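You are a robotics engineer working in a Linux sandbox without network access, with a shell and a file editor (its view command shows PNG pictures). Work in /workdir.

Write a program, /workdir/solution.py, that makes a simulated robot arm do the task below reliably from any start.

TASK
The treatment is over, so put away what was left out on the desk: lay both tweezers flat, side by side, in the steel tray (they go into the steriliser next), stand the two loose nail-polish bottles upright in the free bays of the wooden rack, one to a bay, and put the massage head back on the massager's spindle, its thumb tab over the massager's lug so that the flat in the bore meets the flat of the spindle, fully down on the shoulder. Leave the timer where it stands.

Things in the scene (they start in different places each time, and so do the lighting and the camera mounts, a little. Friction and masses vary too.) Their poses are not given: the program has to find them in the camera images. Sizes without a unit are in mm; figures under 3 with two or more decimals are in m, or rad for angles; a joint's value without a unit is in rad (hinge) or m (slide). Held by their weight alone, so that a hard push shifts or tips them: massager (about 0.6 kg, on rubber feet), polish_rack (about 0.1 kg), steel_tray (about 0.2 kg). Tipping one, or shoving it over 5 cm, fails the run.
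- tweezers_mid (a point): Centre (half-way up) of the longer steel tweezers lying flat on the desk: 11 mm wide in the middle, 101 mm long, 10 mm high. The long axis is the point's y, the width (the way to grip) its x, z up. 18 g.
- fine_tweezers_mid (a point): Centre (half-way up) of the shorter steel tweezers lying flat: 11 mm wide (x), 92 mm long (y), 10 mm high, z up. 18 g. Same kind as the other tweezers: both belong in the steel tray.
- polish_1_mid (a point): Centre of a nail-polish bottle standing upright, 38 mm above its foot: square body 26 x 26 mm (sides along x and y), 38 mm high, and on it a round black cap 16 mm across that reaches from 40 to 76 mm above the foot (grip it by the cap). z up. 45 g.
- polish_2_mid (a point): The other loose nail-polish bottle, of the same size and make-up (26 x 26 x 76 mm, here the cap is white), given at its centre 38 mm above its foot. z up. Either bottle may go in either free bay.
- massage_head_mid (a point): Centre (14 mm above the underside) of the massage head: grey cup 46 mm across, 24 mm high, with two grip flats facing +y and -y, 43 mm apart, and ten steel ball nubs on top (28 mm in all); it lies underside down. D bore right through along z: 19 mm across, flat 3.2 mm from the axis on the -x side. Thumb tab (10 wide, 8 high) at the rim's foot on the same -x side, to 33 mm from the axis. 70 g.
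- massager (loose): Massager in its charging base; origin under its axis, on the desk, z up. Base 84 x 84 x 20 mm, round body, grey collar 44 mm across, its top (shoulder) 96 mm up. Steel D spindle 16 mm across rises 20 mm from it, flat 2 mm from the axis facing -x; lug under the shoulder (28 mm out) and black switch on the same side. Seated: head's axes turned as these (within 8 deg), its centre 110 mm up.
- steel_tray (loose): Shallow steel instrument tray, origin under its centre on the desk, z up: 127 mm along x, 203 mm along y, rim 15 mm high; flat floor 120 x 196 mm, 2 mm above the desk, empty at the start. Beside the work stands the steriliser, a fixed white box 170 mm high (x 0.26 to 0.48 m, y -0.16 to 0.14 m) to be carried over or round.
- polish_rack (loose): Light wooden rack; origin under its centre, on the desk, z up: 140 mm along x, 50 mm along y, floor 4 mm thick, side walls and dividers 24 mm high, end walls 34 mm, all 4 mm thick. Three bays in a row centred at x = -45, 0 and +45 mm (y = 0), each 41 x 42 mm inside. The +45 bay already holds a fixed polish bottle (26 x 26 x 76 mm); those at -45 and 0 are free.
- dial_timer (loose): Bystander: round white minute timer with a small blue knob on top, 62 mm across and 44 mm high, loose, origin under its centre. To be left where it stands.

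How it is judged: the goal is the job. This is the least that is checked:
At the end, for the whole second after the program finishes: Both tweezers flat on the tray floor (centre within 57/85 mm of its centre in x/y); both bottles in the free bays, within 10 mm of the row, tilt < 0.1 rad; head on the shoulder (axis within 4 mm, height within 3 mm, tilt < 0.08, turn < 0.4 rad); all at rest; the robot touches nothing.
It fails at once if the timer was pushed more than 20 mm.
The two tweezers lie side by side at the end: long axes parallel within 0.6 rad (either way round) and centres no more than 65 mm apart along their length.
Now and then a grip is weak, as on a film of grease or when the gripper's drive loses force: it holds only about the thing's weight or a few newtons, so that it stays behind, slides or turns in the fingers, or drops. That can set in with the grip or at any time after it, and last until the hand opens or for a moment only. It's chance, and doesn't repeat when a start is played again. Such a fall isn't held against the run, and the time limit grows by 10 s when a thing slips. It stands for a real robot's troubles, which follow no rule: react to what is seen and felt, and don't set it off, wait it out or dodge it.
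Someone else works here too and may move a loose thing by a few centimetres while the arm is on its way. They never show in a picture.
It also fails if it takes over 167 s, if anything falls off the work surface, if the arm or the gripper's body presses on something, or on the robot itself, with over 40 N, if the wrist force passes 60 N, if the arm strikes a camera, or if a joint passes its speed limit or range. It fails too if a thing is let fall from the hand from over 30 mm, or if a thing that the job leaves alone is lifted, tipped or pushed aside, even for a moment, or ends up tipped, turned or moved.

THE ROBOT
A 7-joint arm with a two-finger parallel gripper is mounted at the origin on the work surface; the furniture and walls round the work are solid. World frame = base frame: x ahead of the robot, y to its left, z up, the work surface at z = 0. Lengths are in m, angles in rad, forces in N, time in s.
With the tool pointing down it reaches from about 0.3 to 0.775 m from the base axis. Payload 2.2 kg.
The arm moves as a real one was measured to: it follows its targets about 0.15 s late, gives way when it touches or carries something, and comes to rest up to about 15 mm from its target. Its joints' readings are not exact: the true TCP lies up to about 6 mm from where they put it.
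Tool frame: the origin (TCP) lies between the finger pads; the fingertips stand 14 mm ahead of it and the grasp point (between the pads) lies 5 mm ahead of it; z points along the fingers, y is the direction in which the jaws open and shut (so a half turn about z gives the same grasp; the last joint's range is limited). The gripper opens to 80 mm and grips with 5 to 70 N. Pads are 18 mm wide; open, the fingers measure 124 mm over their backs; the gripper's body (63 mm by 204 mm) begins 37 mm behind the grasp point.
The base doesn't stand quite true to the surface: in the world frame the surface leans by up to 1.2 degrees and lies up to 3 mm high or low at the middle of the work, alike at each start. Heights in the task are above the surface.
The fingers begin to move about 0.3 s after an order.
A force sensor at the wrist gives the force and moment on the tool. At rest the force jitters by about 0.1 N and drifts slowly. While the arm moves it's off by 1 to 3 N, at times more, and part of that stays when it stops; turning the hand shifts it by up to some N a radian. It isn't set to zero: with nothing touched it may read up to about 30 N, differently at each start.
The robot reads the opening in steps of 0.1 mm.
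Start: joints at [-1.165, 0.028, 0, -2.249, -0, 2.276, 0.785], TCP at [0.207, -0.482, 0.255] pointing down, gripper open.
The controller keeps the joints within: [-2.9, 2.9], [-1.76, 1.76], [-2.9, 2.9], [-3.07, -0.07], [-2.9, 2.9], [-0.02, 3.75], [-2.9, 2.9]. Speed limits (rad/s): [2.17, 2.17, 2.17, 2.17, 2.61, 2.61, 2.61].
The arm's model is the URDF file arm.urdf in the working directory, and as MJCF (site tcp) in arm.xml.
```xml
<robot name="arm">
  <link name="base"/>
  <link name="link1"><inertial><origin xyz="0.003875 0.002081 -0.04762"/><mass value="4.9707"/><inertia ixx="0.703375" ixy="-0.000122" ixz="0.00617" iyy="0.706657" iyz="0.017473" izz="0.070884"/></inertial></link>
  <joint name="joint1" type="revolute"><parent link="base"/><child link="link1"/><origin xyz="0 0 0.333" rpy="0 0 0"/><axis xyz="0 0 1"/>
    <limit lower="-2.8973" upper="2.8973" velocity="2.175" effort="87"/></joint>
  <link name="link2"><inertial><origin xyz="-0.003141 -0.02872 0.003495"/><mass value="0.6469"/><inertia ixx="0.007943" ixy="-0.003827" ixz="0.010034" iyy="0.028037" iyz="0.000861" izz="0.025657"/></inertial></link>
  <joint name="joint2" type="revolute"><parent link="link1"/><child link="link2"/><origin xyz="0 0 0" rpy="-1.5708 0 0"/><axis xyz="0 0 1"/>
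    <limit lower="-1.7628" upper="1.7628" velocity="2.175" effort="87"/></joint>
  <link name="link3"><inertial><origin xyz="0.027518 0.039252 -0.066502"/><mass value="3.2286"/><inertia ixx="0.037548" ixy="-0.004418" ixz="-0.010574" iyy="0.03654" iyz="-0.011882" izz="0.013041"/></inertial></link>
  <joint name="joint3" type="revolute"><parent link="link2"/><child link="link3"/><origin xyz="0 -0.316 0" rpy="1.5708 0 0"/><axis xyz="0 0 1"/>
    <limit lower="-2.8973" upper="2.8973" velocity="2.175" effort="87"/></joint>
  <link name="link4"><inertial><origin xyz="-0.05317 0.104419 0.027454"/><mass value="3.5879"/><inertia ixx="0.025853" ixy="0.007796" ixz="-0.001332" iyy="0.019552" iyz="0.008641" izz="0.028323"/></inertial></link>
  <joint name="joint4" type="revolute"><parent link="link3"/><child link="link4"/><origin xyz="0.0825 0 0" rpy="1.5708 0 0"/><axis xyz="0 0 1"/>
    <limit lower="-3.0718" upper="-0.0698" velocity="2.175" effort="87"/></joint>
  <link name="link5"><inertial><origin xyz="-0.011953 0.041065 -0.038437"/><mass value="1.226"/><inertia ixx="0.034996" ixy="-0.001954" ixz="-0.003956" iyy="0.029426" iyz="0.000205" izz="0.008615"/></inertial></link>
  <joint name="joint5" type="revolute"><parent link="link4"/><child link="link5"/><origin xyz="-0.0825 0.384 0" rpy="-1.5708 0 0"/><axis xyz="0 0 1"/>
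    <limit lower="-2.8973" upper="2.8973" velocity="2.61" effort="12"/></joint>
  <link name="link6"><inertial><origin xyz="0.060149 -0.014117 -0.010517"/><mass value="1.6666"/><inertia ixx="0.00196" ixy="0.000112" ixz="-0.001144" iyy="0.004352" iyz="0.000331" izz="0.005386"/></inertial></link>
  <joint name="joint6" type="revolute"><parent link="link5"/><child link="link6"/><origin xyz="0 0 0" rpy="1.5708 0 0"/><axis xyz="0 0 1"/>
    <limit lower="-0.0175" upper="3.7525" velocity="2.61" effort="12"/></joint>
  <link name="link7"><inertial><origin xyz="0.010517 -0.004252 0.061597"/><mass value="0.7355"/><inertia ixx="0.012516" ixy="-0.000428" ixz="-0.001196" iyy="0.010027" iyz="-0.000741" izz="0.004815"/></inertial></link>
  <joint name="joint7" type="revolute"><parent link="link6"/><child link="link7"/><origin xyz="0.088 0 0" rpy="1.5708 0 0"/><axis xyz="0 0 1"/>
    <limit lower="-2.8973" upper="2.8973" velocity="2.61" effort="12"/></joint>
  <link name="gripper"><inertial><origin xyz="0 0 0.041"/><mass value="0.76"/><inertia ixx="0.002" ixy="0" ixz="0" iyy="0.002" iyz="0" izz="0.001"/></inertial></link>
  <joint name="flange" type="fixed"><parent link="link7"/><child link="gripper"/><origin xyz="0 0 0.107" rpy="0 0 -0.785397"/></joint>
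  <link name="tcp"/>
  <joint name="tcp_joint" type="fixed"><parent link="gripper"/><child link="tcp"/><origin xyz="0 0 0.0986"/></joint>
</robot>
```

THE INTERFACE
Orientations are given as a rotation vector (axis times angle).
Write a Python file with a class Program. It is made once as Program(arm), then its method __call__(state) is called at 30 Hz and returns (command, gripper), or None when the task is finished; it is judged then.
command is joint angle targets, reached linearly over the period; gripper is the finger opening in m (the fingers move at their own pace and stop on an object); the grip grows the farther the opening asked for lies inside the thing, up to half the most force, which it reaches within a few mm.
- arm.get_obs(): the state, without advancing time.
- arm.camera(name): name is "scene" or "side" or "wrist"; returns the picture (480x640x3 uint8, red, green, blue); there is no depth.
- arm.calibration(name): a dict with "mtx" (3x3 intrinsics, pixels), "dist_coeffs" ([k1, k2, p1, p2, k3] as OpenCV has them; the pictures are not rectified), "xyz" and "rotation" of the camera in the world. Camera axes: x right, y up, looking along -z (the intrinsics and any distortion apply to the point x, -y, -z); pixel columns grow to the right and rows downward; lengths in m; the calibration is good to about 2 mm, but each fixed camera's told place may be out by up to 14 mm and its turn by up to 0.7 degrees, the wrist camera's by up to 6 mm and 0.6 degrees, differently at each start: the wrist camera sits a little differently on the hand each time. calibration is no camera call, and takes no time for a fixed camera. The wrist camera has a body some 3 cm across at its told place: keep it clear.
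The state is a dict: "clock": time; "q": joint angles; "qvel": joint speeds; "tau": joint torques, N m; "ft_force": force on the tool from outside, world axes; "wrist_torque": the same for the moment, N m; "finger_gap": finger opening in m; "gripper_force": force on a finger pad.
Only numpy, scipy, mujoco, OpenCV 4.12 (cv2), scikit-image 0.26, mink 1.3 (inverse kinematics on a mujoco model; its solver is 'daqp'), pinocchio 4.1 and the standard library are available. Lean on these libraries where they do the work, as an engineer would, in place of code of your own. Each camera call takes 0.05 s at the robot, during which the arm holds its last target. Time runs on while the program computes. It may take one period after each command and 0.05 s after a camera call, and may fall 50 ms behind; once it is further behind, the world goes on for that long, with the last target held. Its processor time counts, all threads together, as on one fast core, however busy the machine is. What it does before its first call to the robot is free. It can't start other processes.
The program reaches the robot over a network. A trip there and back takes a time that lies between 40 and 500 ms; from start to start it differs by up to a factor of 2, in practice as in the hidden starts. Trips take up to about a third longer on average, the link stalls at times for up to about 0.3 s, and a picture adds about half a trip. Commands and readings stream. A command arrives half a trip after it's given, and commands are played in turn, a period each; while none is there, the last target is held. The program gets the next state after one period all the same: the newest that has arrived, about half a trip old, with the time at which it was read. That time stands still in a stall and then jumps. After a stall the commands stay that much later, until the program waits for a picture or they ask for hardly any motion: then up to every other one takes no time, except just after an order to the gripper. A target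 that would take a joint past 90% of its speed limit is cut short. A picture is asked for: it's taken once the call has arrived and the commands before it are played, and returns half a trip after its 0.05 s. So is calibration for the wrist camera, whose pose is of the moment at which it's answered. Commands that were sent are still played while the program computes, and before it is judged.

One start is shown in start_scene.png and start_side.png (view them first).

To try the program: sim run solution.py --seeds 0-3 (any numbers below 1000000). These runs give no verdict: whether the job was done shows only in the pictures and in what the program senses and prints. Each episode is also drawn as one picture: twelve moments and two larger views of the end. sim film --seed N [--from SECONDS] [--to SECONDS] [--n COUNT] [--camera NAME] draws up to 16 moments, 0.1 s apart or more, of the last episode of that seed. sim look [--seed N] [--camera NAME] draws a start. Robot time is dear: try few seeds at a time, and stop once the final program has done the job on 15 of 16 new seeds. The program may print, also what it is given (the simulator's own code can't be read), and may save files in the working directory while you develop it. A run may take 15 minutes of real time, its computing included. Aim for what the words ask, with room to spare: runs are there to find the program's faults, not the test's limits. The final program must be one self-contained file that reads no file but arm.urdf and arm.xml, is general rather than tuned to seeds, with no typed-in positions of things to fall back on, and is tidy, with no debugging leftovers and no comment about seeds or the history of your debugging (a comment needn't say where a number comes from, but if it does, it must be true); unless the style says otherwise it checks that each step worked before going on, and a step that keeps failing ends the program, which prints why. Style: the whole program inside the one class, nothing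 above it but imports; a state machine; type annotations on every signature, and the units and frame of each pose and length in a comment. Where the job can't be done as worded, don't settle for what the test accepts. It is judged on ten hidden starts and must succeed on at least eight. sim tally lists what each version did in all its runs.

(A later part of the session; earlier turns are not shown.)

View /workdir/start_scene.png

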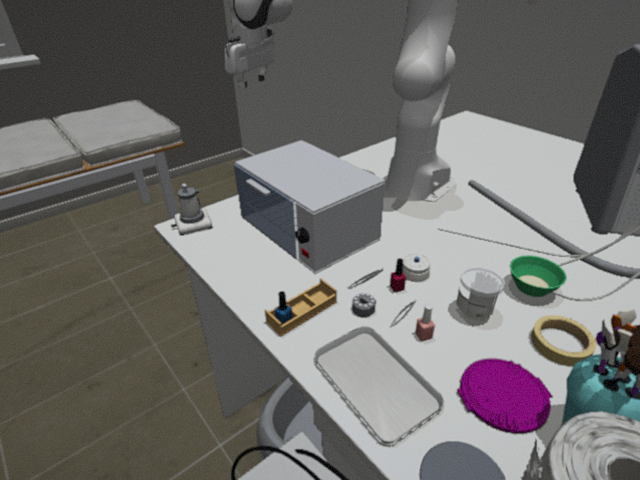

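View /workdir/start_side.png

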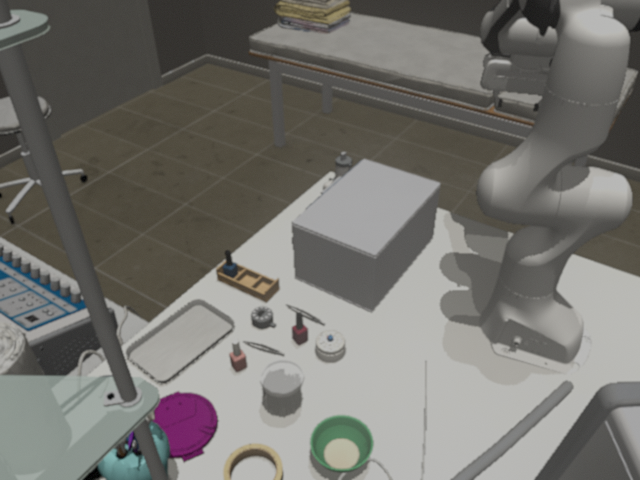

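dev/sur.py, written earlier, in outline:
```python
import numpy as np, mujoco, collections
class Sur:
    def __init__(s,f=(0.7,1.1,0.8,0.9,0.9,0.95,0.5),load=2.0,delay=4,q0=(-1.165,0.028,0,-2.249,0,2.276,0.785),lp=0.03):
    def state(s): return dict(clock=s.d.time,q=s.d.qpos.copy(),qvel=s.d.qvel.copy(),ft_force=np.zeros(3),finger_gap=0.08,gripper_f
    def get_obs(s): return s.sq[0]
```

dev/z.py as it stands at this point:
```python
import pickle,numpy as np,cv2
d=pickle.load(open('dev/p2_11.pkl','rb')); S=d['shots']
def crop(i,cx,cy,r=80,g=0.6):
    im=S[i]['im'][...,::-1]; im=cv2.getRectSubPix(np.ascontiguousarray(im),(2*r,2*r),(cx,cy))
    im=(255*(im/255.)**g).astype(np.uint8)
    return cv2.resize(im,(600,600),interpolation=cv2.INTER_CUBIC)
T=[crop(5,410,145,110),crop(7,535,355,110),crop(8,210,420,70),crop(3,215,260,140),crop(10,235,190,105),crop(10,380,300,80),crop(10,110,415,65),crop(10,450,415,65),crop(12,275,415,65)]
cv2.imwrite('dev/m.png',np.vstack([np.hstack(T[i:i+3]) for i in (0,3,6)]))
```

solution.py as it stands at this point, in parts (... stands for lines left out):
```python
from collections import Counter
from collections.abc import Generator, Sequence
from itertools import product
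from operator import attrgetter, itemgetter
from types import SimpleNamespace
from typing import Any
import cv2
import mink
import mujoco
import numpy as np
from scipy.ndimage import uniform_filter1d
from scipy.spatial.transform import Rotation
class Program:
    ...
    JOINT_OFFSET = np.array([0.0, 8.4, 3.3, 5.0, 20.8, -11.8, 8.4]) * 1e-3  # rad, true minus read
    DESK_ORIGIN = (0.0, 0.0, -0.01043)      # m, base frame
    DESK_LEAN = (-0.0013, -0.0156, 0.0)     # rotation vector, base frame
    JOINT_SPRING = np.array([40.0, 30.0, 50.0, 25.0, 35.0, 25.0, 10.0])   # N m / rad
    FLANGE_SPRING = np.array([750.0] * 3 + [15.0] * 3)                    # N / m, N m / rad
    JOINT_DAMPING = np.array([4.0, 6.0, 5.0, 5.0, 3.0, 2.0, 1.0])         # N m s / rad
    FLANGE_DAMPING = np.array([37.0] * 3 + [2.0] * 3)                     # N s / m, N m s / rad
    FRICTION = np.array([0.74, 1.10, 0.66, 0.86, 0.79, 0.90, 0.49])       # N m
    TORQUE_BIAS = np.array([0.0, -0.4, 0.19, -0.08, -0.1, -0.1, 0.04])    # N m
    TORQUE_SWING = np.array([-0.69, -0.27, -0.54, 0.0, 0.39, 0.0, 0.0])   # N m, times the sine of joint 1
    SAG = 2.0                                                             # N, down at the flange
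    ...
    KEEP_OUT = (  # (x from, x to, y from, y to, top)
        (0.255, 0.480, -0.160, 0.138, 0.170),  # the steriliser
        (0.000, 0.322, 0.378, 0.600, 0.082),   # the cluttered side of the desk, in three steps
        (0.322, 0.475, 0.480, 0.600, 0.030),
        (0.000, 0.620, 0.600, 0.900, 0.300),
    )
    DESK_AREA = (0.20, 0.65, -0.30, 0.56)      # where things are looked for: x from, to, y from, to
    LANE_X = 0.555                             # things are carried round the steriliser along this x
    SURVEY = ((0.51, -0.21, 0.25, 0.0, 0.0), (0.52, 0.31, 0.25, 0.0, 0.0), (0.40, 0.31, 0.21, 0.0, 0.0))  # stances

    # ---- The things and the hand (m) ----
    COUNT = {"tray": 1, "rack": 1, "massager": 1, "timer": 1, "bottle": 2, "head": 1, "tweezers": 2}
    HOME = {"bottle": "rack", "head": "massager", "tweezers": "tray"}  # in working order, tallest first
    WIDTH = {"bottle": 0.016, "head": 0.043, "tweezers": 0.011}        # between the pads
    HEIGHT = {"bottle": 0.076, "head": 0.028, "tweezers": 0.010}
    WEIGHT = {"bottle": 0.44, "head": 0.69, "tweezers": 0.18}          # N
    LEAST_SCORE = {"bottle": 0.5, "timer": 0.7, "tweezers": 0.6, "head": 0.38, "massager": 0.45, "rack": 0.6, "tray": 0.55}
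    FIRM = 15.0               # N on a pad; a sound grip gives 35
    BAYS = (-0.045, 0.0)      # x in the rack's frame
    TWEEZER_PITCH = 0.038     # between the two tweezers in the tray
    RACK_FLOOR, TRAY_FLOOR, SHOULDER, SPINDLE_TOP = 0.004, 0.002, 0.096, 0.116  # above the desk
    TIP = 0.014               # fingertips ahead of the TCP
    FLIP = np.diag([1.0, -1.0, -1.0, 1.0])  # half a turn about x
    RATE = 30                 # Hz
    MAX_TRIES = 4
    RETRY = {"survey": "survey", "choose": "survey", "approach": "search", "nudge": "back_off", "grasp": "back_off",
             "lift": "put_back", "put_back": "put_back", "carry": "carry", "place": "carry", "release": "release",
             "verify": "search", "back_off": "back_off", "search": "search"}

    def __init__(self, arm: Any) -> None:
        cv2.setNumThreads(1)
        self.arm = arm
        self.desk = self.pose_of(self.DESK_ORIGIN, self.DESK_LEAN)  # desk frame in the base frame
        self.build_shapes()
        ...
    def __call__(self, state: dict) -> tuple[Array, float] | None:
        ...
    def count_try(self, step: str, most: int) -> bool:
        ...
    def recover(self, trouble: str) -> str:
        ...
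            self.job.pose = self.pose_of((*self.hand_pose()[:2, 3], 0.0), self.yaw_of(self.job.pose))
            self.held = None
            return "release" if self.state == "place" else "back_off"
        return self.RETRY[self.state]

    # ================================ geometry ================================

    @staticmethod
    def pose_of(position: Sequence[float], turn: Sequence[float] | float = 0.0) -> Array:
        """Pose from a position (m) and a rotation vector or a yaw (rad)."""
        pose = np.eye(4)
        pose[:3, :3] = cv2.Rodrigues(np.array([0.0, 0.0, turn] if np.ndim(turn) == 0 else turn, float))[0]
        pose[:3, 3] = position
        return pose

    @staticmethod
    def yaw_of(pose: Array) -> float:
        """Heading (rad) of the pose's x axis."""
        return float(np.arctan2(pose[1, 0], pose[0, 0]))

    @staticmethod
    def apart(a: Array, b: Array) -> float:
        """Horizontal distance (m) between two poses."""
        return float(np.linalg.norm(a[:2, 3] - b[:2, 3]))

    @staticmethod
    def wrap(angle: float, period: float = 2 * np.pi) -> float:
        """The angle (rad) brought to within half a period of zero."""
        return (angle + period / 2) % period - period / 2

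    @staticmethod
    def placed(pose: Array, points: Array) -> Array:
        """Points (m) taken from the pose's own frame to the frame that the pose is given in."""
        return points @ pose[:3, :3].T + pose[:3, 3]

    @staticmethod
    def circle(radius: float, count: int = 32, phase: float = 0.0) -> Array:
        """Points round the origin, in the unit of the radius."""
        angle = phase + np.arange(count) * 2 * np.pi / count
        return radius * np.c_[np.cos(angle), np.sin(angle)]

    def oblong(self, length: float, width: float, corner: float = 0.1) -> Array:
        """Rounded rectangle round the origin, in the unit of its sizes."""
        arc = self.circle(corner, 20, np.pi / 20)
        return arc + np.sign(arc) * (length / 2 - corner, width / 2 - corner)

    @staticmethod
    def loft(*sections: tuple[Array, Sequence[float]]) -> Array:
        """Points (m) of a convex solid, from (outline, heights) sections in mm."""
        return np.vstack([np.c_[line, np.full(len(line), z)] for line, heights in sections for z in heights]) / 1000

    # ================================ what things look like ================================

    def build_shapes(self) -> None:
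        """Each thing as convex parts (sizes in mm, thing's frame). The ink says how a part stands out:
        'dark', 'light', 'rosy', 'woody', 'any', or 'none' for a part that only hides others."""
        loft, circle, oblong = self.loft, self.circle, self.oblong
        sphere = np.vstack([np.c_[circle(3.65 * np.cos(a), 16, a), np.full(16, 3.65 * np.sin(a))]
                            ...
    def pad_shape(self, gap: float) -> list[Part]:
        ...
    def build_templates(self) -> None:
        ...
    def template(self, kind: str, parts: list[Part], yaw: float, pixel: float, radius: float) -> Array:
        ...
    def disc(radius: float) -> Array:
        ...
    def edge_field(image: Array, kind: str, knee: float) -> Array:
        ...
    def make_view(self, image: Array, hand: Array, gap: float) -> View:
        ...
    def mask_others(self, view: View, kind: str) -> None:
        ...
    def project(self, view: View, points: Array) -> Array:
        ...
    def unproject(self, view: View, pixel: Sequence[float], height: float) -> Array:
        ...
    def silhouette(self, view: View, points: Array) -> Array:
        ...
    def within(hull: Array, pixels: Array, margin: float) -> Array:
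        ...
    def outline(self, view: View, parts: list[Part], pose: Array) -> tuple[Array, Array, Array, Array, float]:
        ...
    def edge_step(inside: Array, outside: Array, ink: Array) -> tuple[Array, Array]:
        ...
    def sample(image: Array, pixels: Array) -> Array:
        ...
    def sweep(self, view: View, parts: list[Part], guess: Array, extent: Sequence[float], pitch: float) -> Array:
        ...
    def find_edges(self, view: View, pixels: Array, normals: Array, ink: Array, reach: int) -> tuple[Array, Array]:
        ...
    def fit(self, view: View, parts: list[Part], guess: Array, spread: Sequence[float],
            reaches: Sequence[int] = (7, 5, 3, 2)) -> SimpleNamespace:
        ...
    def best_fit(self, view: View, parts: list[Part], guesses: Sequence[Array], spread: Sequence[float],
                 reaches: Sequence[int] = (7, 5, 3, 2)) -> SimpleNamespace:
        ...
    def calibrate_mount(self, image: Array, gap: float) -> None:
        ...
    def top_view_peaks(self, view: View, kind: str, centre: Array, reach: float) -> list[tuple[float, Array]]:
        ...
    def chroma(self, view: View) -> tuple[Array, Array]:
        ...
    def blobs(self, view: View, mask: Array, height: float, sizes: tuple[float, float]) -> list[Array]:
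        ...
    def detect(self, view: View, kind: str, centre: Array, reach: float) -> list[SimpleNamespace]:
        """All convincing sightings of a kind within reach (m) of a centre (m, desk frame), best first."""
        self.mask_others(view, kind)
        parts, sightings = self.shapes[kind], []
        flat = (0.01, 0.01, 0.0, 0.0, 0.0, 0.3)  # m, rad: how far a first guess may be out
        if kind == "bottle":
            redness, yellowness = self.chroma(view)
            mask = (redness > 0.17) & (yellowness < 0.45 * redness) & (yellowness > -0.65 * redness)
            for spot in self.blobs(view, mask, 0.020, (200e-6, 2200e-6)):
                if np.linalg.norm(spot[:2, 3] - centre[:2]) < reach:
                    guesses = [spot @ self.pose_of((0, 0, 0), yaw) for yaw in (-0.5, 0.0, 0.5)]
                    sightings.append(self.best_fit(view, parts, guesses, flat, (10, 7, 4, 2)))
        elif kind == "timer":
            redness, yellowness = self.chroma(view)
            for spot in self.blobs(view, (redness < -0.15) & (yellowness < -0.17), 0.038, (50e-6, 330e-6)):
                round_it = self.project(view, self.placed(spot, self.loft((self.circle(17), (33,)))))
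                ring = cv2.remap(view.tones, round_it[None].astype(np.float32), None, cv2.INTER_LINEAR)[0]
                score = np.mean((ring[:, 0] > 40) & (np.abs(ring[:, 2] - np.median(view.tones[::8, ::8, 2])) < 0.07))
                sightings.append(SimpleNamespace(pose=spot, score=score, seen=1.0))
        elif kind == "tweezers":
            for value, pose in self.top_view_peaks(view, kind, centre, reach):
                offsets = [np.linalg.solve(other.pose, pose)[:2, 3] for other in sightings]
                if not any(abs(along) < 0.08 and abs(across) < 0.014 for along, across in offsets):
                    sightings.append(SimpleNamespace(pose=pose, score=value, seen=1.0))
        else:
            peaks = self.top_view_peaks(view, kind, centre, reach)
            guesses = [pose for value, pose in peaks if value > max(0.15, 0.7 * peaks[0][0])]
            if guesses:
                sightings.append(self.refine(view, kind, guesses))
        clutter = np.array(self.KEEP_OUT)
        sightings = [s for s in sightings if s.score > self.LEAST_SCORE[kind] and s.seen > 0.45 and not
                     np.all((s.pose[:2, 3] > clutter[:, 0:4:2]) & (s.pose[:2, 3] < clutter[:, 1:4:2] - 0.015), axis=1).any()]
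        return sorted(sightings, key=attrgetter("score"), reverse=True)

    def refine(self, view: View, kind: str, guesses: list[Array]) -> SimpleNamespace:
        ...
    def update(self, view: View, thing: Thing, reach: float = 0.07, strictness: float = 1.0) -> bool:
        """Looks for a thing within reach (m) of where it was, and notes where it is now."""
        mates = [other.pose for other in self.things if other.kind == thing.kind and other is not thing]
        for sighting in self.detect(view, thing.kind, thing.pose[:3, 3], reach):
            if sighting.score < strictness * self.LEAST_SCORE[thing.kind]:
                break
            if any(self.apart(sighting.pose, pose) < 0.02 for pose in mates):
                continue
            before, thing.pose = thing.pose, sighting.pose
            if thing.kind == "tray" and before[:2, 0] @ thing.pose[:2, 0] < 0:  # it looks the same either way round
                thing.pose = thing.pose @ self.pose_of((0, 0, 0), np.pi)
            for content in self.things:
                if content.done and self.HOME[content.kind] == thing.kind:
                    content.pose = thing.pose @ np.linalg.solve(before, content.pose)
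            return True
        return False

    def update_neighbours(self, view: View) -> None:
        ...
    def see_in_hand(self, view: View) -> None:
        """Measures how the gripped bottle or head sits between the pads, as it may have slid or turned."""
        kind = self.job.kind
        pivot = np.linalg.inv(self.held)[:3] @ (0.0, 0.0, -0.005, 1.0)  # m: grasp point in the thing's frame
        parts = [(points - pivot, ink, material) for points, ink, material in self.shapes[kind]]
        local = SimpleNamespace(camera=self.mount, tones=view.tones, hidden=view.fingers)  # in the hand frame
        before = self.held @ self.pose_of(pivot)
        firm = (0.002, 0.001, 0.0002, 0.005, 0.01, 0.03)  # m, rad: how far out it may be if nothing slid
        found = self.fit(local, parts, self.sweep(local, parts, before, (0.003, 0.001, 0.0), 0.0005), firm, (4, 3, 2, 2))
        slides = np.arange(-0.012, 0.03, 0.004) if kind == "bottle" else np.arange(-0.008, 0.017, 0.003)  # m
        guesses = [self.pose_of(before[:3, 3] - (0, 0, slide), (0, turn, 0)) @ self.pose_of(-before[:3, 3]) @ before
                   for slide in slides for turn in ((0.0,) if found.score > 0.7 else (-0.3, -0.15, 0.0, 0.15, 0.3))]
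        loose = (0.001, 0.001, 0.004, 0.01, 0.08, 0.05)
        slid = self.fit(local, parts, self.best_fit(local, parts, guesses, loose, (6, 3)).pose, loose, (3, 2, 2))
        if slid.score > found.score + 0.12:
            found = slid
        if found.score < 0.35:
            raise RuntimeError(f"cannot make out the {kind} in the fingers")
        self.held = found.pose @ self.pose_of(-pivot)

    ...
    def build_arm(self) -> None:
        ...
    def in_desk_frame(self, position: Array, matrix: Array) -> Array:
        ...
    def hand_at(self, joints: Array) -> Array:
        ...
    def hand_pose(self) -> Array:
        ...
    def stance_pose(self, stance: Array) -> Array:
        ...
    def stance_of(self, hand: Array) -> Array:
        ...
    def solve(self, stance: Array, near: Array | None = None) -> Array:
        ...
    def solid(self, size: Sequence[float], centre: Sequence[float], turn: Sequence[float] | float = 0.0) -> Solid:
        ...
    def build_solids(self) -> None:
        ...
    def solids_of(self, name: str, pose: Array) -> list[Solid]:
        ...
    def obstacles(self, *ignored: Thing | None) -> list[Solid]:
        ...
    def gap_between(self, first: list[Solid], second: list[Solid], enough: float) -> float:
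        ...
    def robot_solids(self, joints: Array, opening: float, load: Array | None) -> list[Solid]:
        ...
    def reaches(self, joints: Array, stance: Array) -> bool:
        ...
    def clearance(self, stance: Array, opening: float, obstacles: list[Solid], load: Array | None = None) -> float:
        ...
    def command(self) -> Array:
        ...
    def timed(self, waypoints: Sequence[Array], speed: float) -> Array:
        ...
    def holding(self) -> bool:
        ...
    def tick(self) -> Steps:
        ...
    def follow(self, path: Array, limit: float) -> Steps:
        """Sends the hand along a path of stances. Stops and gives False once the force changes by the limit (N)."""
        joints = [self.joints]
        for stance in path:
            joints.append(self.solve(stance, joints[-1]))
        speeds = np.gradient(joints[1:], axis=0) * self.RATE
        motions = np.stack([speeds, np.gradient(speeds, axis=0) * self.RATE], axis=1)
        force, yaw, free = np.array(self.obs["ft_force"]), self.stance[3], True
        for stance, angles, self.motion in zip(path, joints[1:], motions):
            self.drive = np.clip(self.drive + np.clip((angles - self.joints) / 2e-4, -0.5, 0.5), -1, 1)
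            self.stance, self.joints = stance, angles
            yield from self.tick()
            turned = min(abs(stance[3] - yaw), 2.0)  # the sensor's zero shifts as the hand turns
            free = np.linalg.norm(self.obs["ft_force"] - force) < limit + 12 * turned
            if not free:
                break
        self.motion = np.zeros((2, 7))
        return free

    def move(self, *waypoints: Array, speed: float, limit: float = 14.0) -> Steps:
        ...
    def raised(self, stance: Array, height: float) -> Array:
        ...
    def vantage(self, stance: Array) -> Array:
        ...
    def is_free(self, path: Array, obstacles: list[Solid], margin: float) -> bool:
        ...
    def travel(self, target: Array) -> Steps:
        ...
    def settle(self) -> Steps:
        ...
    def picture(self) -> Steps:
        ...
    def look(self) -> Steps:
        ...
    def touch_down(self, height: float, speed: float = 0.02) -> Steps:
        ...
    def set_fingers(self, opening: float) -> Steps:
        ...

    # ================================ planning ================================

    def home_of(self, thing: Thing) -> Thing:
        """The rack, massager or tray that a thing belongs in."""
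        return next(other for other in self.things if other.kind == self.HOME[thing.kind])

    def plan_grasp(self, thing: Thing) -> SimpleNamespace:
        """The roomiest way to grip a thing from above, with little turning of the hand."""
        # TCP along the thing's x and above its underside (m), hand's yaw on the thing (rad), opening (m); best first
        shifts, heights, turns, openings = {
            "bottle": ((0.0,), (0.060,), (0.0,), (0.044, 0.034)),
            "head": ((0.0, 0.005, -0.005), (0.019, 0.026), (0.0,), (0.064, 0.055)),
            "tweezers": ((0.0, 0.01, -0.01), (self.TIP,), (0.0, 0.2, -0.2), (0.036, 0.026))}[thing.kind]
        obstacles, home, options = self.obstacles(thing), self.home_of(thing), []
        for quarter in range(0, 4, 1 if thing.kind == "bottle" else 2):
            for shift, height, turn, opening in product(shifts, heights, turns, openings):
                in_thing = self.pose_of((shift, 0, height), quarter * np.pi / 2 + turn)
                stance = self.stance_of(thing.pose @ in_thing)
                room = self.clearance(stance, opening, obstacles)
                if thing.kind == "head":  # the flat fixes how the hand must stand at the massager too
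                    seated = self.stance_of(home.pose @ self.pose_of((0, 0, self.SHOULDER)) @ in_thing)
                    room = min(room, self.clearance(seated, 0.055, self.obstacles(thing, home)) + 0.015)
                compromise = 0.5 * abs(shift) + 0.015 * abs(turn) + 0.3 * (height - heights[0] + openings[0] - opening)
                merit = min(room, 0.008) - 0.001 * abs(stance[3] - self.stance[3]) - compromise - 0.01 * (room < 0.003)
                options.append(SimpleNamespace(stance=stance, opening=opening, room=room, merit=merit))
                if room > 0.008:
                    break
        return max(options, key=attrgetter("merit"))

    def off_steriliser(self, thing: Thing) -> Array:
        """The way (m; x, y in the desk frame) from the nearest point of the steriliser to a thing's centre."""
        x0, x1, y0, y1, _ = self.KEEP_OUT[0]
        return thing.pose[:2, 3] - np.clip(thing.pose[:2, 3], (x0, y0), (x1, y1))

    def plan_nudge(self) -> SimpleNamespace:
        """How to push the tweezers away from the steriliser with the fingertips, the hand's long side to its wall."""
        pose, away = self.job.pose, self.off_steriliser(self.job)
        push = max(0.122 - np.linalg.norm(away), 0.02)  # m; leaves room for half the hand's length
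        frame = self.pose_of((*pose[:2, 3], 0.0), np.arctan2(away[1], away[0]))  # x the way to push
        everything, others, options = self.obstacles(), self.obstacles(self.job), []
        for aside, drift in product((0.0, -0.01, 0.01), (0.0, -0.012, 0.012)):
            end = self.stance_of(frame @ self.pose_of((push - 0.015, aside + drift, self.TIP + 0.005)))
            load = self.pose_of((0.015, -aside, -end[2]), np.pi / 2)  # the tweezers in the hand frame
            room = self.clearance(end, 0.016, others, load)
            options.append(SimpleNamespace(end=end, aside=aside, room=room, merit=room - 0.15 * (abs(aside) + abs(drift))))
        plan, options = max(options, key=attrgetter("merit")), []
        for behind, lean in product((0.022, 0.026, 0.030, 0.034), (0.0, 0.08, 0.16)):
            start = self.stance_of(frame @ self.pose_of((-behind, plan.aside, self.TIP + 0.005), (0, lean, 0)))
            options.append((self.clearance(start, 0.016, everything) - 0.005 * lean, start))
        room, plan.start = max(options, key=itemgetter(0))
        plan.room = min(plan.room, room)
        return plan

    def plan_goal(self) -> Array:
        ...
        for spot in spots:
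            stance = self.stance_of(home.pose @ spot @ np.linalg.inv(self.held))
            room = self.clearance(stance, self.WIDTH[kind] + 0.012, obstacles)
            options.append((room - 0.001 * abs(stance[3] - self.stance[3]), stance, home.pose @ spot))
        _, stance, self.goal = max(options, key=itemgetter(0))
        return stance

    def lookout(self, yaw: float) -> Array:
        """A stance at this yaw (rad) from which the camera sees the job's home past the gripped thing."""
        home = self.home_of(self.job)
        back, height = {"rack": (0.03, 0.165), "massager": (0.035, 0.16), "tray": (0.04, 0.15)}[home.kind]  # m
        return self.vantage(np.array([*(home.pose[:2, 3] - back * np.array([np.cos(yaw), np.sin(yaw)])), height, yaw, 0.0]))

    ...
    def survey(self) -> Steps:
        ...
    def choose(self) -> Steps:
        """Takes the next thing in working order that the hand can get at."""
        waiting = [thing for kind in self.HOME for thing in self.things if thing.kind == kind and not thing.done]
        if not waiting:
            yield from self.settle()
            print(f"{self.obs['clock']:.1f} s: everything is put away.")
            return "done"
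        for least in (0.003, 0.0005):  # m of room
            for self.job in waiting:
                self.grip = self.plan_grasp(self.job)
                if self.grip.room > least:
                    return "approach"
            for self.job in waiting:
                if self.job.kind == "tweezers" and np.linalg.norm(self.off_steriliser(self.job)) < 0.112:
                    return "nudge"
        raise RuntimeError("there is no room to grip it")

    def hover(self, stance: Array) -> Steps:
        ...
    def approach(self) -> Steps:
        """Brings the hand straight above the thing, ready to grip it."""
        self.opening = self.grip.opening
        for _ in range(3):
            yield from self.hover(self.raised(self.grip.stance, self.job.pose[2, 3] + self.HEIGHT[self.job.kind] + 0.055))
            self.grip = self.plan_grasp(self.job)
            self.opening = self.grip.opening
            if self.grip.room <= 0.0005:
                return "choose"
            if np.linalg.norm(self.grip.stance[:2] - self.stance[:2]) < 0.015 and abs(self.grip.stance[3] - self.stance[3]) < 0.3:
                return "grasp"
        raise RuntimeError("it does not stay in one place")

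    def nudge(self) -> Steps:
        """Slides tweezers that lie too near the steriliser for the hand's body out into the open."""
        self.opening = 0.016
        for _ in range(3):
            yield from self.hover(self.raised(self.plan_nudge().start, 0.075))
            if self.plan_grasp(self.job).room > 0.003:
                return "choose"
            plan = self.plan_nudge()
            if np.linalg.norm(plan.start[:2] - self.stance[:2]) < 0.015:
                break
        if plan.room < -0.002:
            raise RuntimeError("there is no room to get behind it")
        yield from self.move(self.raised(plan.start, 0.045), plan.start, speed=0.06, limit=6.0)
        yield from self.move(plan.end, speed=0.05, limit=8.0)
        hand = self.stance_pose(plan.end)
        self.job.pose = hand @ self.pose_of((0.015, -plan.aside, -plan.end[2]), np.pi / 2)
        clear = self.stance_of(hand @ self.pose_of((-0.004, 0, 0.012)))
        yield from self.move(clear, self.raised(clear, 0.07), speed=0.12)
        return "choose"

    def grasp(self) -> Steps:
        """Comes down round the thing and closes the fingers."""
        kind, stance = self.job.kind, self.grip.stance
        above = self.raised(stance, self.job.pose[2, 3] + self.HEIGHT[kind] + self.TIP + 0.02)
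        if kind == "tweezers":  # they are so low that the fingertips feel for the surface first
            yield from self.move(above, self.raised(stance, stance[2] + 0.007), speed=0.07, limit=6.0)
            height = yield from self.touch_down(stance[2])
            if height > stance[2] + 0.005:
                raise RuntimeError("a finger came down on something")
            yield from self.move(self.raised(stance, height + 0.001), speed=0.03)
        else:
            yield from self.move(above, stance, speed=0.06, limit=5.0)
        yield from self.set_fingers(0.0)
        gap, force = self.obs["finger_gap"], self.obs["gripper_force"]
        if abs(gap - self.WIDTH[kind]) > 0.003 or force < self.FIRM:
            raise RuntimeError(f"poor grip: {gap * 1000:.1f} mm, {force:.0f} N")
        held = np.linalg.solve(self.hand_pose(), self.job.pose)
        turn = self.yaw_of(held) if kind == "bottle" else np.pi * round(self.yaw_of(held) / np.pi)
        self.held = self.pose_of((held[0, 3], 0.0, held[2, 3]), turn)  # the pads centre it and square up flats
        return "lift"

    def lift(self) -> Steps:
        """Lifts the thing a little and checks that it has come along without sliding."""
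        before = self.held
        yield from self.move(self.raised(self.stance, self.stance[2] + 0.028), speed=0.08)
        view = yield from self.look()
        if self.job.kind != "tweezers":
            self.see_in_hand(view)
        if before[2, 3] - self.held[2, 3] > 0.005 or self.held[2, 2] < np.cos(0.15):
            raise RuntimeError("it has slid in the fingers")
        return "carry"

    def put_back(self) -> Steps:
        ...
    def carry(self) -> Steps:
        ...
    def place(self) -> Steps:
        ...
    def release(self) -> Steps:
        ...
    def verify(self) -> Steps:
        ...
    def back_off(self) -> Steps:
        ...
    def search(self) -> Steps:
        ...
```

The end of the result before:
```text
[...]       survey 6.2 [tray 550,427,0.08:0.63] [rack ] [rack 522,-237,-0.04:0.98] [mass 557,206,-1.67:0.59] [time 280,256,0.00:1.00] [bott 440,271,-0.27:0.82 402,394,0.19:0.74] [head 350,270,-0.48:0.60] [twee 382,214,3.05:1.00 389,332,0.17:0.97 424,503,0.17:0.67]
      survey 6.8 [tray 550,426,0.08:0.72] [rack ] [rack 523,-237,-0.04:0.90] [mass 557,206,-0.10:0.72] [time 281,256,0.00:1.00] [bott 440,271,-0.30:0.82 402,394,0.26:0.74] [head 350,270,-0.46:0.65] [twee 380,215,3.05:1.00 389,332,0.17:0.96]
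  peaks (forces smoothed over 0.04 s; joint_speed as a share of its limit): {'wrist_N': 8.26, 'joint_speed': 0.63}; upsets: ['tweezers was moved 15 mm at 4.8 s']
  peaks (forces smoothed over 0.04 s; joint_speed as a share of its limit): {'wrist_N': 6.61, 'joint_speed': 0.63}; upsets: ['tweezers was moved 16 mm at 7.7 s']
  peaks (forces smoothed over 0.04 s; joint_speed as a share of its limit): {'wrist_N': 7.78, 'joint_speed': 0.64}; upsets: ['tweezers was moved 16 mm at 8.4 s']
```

```bash
cd /workdir && cp solution.py dev/v3.py && python - <<'E'
s=open('solution.py').read()
def rep(a,b,n=1):
    global s
    assert s.count(a)==n,(a,s.count(a)); s=s.replace(a,b)
a=s.index('    def plan_grasp('); b=s.index('    def off_steriliser(')
s=s[:a]+'''    @staticmethod
    def fallen(thing: Thing) -> bool:
        """Whether a bottle lies on its side."""
        return thing.pose[2, 2] < 0.5

    def grips_on(self, thing: Thing) -> list[tuple[Array, float, float]]:
        """The ways to grip a thing: the hand's pose in the thing's frame, the opening to come down with (m),
        and the drawback, as the room (m) that it is worth."""
        if self.fallen(thing):  # by the cap, best leaning to the cap's end: a quarter turn back then stands it up
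            return [(self.pose_of((0.0025, 0, 0.058), (0, np.pi / 2 - lean, 0)) @ self.pose_of((0, 0, 0.005)),
                     0.036, 0.01 * (0.785 - lean)) for lean in (0.785, 0.65, 0.3, 0.0)]
        # best first: TCP off the centre and above the underside (m), yaw off the sides or flats (rad), opening (m)
        shifts, heights, turns, openings = {
            "bottle": ((0.0,), (0.060,), (0.0,), (0.044, 0.034)),
            "head": ((0.0, 0.005, -0.005), (0.019, 0.026), (0.0, 0.55, -0.55, 0.8, -0.8), (0.064, 0.056)),
            "tweezers": ((0.0, 0.01, -0.01), (self.TIP,), (0.0, 0.2, -0.2), (0.036, 0.026))}[thing.kind]
        sides = np.arange(0, 4, 1 if thing.kind == "bottle" else 2) * np.pi / 2
        return [(self.pose_of((0, 0, height), side + turn) @ self.pose_of((shift, 0, 0)), opening,
                 0.5 * abs(shift) + 0.008 * abs(turn) + 0.3 * (height - heights[0] + openings[0] - opening))
                for side, shift, height, turn, opening in product(sides, shifts, heights, turns, openings)]

    def plan_grasp(self, thing: Thing) -> SimpleNamespace:
        """The best grip on a thing, weighing room against its drawback and the turning of the hand."""
        obstacles, home, options = self.obstacles(thing), self.home_of(thing), []
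        for in_thing, opening, drawback in self.grips_on(thing):
            stance = self.stance_of(thing.pose @ in_thing)
            options.append(SimpleNamespace(in_thing=in_thing, stance=stance, opening=opening, room=-1.0,
                                           cost=drawback + 0.001 * abs(stance[3] - self.stance[3])))
        for option in sorted(options, key=attrgetter("cost")):
            option.room = self.clearance(option.stance, option.opening, obstacles)
            if thing.kind == "head" and option.room > 0:  # the grip also fixes how the hand stands at the massager
                seated = self.stance_of(home.pose @ self.pose_of((0, 0, self.SHOULDER)) @ option.in_thing)
                option.room = min(option.room, self.clearance(seated, 0.06, self.obstacles(thing, home)))
            if option.room > 0.008:
                break
        return max(options, key=lambda o: min(o.room, 0.008) - o.cost - 0.01 * ((o.room < 0.003) + (o.room < 0.0005)))

'''+s[b:]
rep('''    def plan_nudge(self) -> SimpleNamespace:
        """How to push the tweezers away from the steriliser with the fingertips, the hand's long side to its wall."""
        pose, away = self.job.pose, self.off_steriliser(self.job)''','''    def plan_nudge(self) -> SimpleNamespace:
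        """How to push the tweezers away from the steriliser with the fingertips, the hand's long side to its wall."""
        pose, away = self.job.pose, self.off_steriliser(self.job)''')
rep('''    def lookout(self, yaw''','''    def plan_set_down(self) -> Array:
        """A stance that stands the fallen bottle on the nearest clear spot. If it is gripped too square on
        for that, the stance lays it where it can be gripped at a slant."""
        obstacles, slanted = self.obstacles(self.job), self.held[2, 2] > 0.55
        spots = sorted(product(np.arange(0.36, 0.59, 0.045), np.arange(-0.05, 0.47, 0.045)),  # m, on the desk
                       key=lambda spot: np.linalg.norm(spot - self.stance[:2]))
        for spot, turn in product(spots, (0.0, 0.8, -0.8, 1.6, -1.6, 2.4, -2.4, np.pi)):
            self.job.pose = self.pose_of((*spot, 0.0), self.stance[3] + turn) @ (np.eye(4) if slanted else self.LYING)
            stance = self.stance_of(self.job.pose @ np.linalg.inv(self.held))
            if self.clearance(stance, 0.036, obstacles, self.held) > 0.011:
                grip = self.plan_grasp(self.job)
                if grip.room > 0.008 and grip.in_thing[2, 2] > 0.7:
                    return stance
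        raise RuntimeError("there is no clear spot to stand it on")

    def lookout(self, yaw''')
rep('''    FLIP = np.diag([1.0, -1.0, -1.0, 1.0])  # half a turn about x
''','''    FLIP = np.diag([1.0, -1.0, -1.0, 1.0])  # half a turn about x
    LYING = np.array([[0, 0, -1, 0.019], [0, 1, 0, 0], [1, 0, 0, 0.013], [0, 0, 0, 1]])  # a bottle's pose, cap to -x
''')
rep('"head": 0.043, "tweezers": 0.011}  ','"head": 0.0445, "tweezers": 0.011} ')
rep('''"verify": "search", "back_off"''','''"stand_up": "stand_up", "verify": "search", "back_off"''')
# detection of a fallen bottle
rep('''                    guesses = [spot @ self.pose_of((0, 0, 0), yaw) for yaw in (-0.5, 0.0, 0.5)]
''','''                    guesses = [spot @ self.pose_of((0, 0, 0), yaw) for yaw in (-0.5, 0.0, 0.5)]
                    if self.state == "search" or (self.job and self.fallen(self.job)):
                        guesses += [spot @ self.pose_of((0, 0, 0), k * np.pi / 8) @ self.LYING for k in range(16)]
''')
rep('''        mates = [other.pose for other in self.things if other.kind == thing.kind and other is not thing]
        for sighting in self.detect(view, thing.kind, thing.pose[:3, 3], reach):
            if sighting.score < strictness * self.LEAST_SCORE[thing.kind]:
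                break
            if any(self.apart(sighting.pose, pose) < 0.02 for pose in mates):
                continue
''','''        middle = self.pose_of((0, 0, 0.019))  # of a bottle's body, however it lies
        mates = [other.pose @ middle for other in self.things if other.kind == thing.kind and other is not thing]
        sightings = self.detect(view, thing.kind, thing.pose[:3, 3], reach)
        for sighting in sorted(sightings, key=lambda s: 3 * self.apart(s.pose, thing.pose) - s.score):
            if (sighting.score < strictness * self.LEAST_SCORE[thing.kind]
                    or any(self.apart(sighting.pose @ middle, mate) < 0.02 for mate in mates)):
                continue
''')
rep('''        force, yaw, free = np.array(self.obs["ft_force"]), self.stance[3], True''','''        force, start, free = np.array(self.obs["ft_force"]), self.stance, True''')
rep('''min(abs(stance[3] - yaw), 2.0)''','''min(np.linalg.norm((stance - start)[3:]), 2.0)''')
rep('''        for least in (0.003, 0.0005):  # m of room
            for self.job in waiting:
                self.grip = self.plan_grasp(self.job)
                if self.grip.room > least:
                    return "approach"
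            for self.job in waiting:
                if self.job.kind == "tweezers" and np.linalg.norm(self.off_steriliser(self.job)) < 0.112:
                    return "nudge"
        raise RuntimeError("there is no room to grip it")
''','''        tight = []
        for self.job in waiting:
            self.grip = self.plan_grasp(self.job)
            if self.grip.room > 0.003:
                return "approach"
            tight.append((self.job, self.grip))
        for self.job in waiting:
            by_the_wall = self.job.kind == "tweezers" and np.linalg.norm(self.off_steriliser(self.job)) < 0.112
            if by_the_wall and self.plan_nudge().room > -0.002:
                return "nudge"
        self.job, self.grip = max(tight, key=lambda pair: pair[1].room)
        if self.grip.room <= 0.0005:
            raise RuntimeError("there is no room to grip it")
        return "approach"
''')
rep('''            yield from self.hover(self.raised(self.grip.stance, self.job.pose[2, 3] + self.HEIGHT[self.job.kind] + 0.055))
''','''            x, y, _, yaw, _ = self.grip.stance
            yield from self.hover(np.array([x, y, self.job.pose[2, 3] + self.HEIGHT[self.job.kind] + 0.055, yaw, 0.0]))
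''')
rep('''        if plan.room < -0.002:
            raise RuntimeError("there is no room to get behind it")
''','''        if plan.room <= -0.002:
            return "choose"
''')
rep('''        else:
            yield from self.move(above, stance, speed=0.06, limit=5.0)
''','''        else:
            if self.fallen(self.job):
                yield from self.travel(above)
            yield from self.move(above, stance, speed=0.06, limit=5.0)
''')
rep('''        held = np.linalg.solve(self.hand_pose(), self.job.pose)
        turn = self.yaw_of(held) if kind == "bottle" else np.pi * round(self.yaw_of(held) / np.pi)
        self.held = self.pose_of((held[0, 3], 0.0, held[2, 3]), turn)  # the pads centre it and square up flats
''','''        self.held = np.linalg.solve(self.hand_pose(), self.job.pose)
        self.held[1, 3] = 0.0  # the pads centre it
        if kind == "tweezers":  # and square them up
            self.held = self.pose_of(self.held[:3, 3], np.pi * round(self.yaw_of(self.held) / np.pi))
''')
rep('''        if before[2, 3] - self.held[2, 3] > 0.005 or self.held[2, 2] < np.cos(0.15):
            raise RuntimeError("it has slid in the fingers")
        return "carry"
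''','''        if before[2, 3] - self.held[2, 3] > 0.005 or before[:3, 2] @ self.held[:3, 2] < np.cos(0.15):
            raise RuntimeError("it has slid in the fingers")
        return "stand_up" if self.fallen(self.job) else "carry"

    def stand_up(self) -> Steps:
        """Sets a bottle that had fallen over down again, so that it can be gripped from above."""
        stance = self.plan_set_down()
        yield from self.travel(self.raised(stance, stance[2] + 0.045))
        yield from self.move(self.raised(stance, stance[2] + 0.008), speed=0.06, limit=5.0)
        yield from self.touch_down(stance[2])
        self.held = None
        return "back_off"
''')
rep('''firm = (0.002, 0.001, 0.0002, 0.005, 0.01, 0.03)''','''firm = (0.002, 0.001, 0.0002, 0.005, 0.015, 0.05)''')
open('solution.py','w').write(s)
E
cat > dev/mc.py <<'E'
# planning-only Monte Carlo over layouts like those seen
import sys,time; sys.path.insert(0,'dev'); sys.path.insert(0,'.')
import numpy as np,pickle
from collections import Counter
from types import SimpleNamespace as N
from sur import Sur
from solution import Program
np.set_printoptions(precision=3,suppress=True,linewidth=200)
cal=pickle.load(open('dev/p2_11.pkl','rb'))['cal']
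S=Sur(); S.calibration=lambda n:cal
P=Program(S)
def layout(r,move):
    u=lambda a,b:r.uniform(a,b)
    near=lambda:(u(.535,.562),u(.203,.218)); far=lambda:(u(.515,.565),u(-.242,-.226))
    L={'tray':(u(.545,.565),u(.385,.43),u(-.12,.12))}
    a,b=(near(),far()) if r.random()<.5 else (far(),near())
    L['rack']=(*a,u(-.11,.11)); L['massager']=(*b,u(-.45,.45)); L['timer']=(u(.277,.286),u(.248,.278),0)
    sp=[(u(.346,.364),u(.266,.279)),(u(.438,.453),u(.265,.279)),(u(.393,.408),u(.389,.399))]; o=r.permutation(3)
    for k,i in zip(('bottle1','bottle2','head'),o): L[k]=(*sp[i],u(-.55,.55))
    L['tweezers1']=(u(.376,.403),u(.203,.217),u(-.26,.26)); L['tweezers2']=(u(.378,.403),u(.328,.338),u(-.26,.26))
    P.things=[N(name=k,kind=k.rstrip('12'),pose=P.pose_of((x,y,0),a),done=False) for k,(x,y,a) in L.items()]
    moved=None
    if move:
        for _ in range(50):
            t=P.things[r.choice([0,1,2,4,5,6,7,7,8,8])]; a=u(0,6.28); old=t.pose
            t.pose=P.pose_of((*(u(.015,.035)*np.array([np.cos(a),np.sin(a)])),0))@old@P.pose_of((0,0,0),u(-.2,.2))
            if P.gap_between(P.solids_of(t.kind,t.pose),P.obstacles(t),.02)>.005: moved=t.name; break
            t.pose=old
    return moved
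stat=Counter(); peak=[0]
def mv(*w,speed,limit=0):
    path=P.timed(w,speed); j=P.joints
    for s in path:
        n=P.solve(s,j); peak[0]=max(peak[0],np.abs(n-j).max()*30); j=n
    P.stance=path[-1]; P.joints=j; P.t+=len(path)/30
    yield
P.move=mv
def go(st):
    P.obs=dict(P.obs,finger_gap=P.WIDTH[P.job.kind] if P.held is not None else P.opening); list(P.travel(st))
def jump(st): list(mv(st,speed=.06))
def episode(verbose=False):
    P.held=None; P.stance=np.array(P.SURVEY[-1]); P.joints=P.solve(P.stance); P.t=0; log=[]
    for step in range(12):
        if all(t.done for t in P.things if t.kind in P.HOME): return None,log
        try:
            try: next(P.choose())
            except StopIteration as e: nxt=e.value
            th=P.job
            if nxt=='nudge':
                n=P.plan_nudge(); P.opening=.016; go(P.raised(n.start,.075)); log.append(('nudge',round(n.room*1000)))
                th.pose=P.stance_pose(n.end)@P.pose_of((.015,-n.aside,-n.end[2]),np.pi/2); jump(P.raised(n.end,.07)); continue
            g=P.grip; P.opening=g.opening; x,y,_,a,_=g.stance; go(np.array([x,y,th.pose[2,3]+P.HEIGHT[th.kind]+.055,a,0]))
            log.append((th.name,round(g.room*1000),round(P.wrap(P.yaw_of(g.in_thing),np.pi),2)))
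            if P.fallen(th): go(P.raised(g.stance,.123)); log.append(('lean',round(g.stance[4],2)))
            if th.kind=='head': stat['round']+=abs(log[-1][2])>.1
            stat['tight']+=g.room<.003
            jump(g.stance); jump(P.raised(g.stance,g.stance[2]+.028)); P.held=np.linalg.inv(g.in_thing); P.opening=0
            if P.fallen(th):
                t=time.time(); st=P.plan_set_down(); log.append(('set',st.round(2).tolist(),round(time.time()-t,2))); go(P.raised(st,st[2]+.045)); jump(st)
                R=P.robot_solids(P.joints,.036,None); low=P.gap_between(R[:2]+R[6:],[P.solid((2000,2000,100),(500,0,-50))],.1); stat['lowest']=min(stat.get('lowest',1),round(low,3))
                P.held=None; jump(P.raised(st,.131)); continue
            go(P.lookout(P.plan_goal()[3])); st=P.plan_goal(); room=P.clearance(st,P.WIDTH[th.kind]+.012,P.obstacles(th) if th.kind!='head' else P.obstacles(th,P.home_of(th)))
            if room<.002: log.append(('PLACE',round(room*1000))); stat['tightplace']+=1
            jump(st); th.pose=P.goal; th.done=True; P.held=None; P.opening=.06
            jump(P.raised(st,th.pose[2,3]+P.HEIGHT[th.kind]+.036))
            s=P.stance_of(P.stance_pose(P.stance)@P.pose_of((-.02,0,.02))); go(P.vantage(P.raised(s,max(s[2],.09))))
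        except RuntimeError as e: return f'{P.job.name}: {e}',log
    return 'loop',log
if __name__=='__main__':
    a,b,move=map(int,sys.argv[1:4])
    for k in range(a,b):
        r=np.random.default_rng(k); moved=layout(r,move==1)
        if move==2:
            t=P.things[4]; far=P.things[1].pose[1,3]<0
            while 1:
                xy=(r.uniform(.34,.6),r.uniform(-.15 if far else .15,.42)); t.pose=P.pose_of((*xy,0),r.uniform(0,6.28))@P.LYING
                if P.gap_between(P.solids_of(t.kind,t.pose),P.obstacles(t),.02)>.002: break
            moved=np.r_[xy,P.yaw_of(t.pose@np.linalg.inv(P.LYING))]
        L={t.name:(*(t.pose[:2,3]*1000).round(),round(P.yaw_of(t.pose),2)) for t in P.things}
        peak[0]=0; bad,log=episode(); stat['n']+=1; stat['bad']+=bad is not None
        if bad or 'PLACE' in str(log) or peak[0]>1.9 or len(sys.argv)>4: print(k,moved,bad,round(peak[0],1),str(log).replace('np.float64',''))
    print(dict(stat))
E
nproc; export OMP_NUM_THREADS=1; time (for i in 0 1 2 3; do python dev/mc.py $((i*30)) $((i*30+30)) 0 > dev/mc$i.txt & done; wait); cat dev/mc[0-3].txt
```

```text
4
3 None None 1.6 [('bottle1', 12, 0.0), ('bottle2', 12, 0.0), ('tweezers2', 12, 0.0), ('head', 1, -0.8), ('PLACE', 1), ('nudge', 5), ('tweezers1', 10, 0.0), ('PLACE', 2)]
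5 None tweezers1: there is no room to grip it 1.6 [('bottle1', 12, 0.0), ('bottle2', 12, -1.57), ('head', 11, -0.55), ('tweezers2', 12, 0.0)]
11 None tweezers1: there is no room to grip it 1.6 [('bottle1', 12, 0.0), ('bottle2', 12, -1.57), ('head', 8, -0.55), ('tweezers2', 12, 0.0)]
12 None tweezers1: there is no room to grip it 1.6 [('bottle1', 12, 0.0), ('bottle2', 10, -1.57), ('head', 6, -0.8), ('tweezers2', 12, 0.0)]
13 None tweezers1: there is no room to grip it 1.6 [('bottle1', 12, 0.0), ('bottle2', 12, 0.0), ('head', 9, -0.55), ('tweezers2', 12, 0.0)]
19 None tweezers1: there is no room to grip it 1.6 [('bottle1', 11, 0.0), ('bottle2', 12, -1.57), ('head', 7, 0.0), ('tweezers2', 12, 0.0)]
22 None None 1.6 [('bottle1', 12, 0.0), ('bottle2', 10, -1.57), ('head', 10, 0.0), ('tweezers2', 12, 0.0), ('nudge', 5), ('tweezers1', 9, 0.0), ('PLACE', 0)]
25 None tweezers1: there is no room to grip it 1.6 [('bottle1', 12, 0.0), ('bottle2', 12, -1.57), ('head', 11, 0.0), ('tweezers2', 12, 0.0)]
{'tight': np.int64(1), 'round': 16, 'n': 30, 'bad': 6, 'tightplace': 3}
33 None tweezers1: there is no room to grip it 1.6 [('bottle1', 12, 0.0), ('bottle2', 7, -1.57), ('head', 8, 0.0), ('tweezers2', 12, 0.0)]
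35 None None 1.6 [('bottle1', 12, 0.0), ('bottle2', 12, 0.0), ('PLACE', 1), ('head', 11, 0.0), ('tweezers2', 8, 0.0), ('nudge', 5), ('tweezers1', 10, 0.0)]
42 None None 1.6 [('bottle1', 12, 0.0), ('bottle2', 10, 1.57), ('head', 7, 0.0), ('tweezers2', 12, 0.0), ('nudge', 6), ('tweezers1', 11, 0.0), ('PLACE', 1)]
53 None None 1.6 [('bottle1', 12, 0.0), ('bottle2', 12, 0.0), ('PLACE', -2), ('head', 4, 0.0), ('tweezers2', 12, 0.0), ('nudge', 5), ('tweezers1', 9, 0.0)]
54 None None 1.7 [('bottle1', 12, 0.0), ('bottle2', 12, 0.0), ('PLACE', -2), ('head', 11, 0.0), ('tweezers2', 12, 0.0), ('nudge', 5), ('tweezers1', 9, 0.0)]
59 None tweezers1: there is no room to grip it 1.7 [('bottle1', 12, 0.0), ('bottle2', 12, -1.57), ('head', 6, -0.55), ('tweezers2', 12, 0.0)]
{'tight': np.int64(0), 'round': 6, 'n': 30, 'bad': 2, 'tightplace': 4}
64 None None 1.6 [('bottle1', 12, 0.0), ('bottle2', 12, -1.57), ('head', 12, 0.0), ('tweezers2', 12, 0.2), ('nudge', 3), ('tweezers1', 11, 0.0), ('PLACE', 0)]
79 None tweezers1: there is no room to grip it 1.7 [('bottle1', 12, 0.0), ('bottle2', 10, -1.57), ('head', 9, -0.55), ('tweezers2', 12, 0.2)]
87 None None 1.6 [('bottle1', 12, 0.0), ('bottle2', 12, -1.57), ('head', 6, 0.0), ('tweezers2', 12, 0.0), ('nudge', 5), ('tweezers1', 10, 0.0), ('PLACE', 1)]
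{'tight': np.int64(0), 'round': 13, 'n': 30, 'bad': 1, 'tightplace': 2}
{'tight': np.int64(0), 'round': 8, 'n': 30, 'bad': 0}

real	0m45.222s
user	2m52.154s
sys	0m0.299s
```

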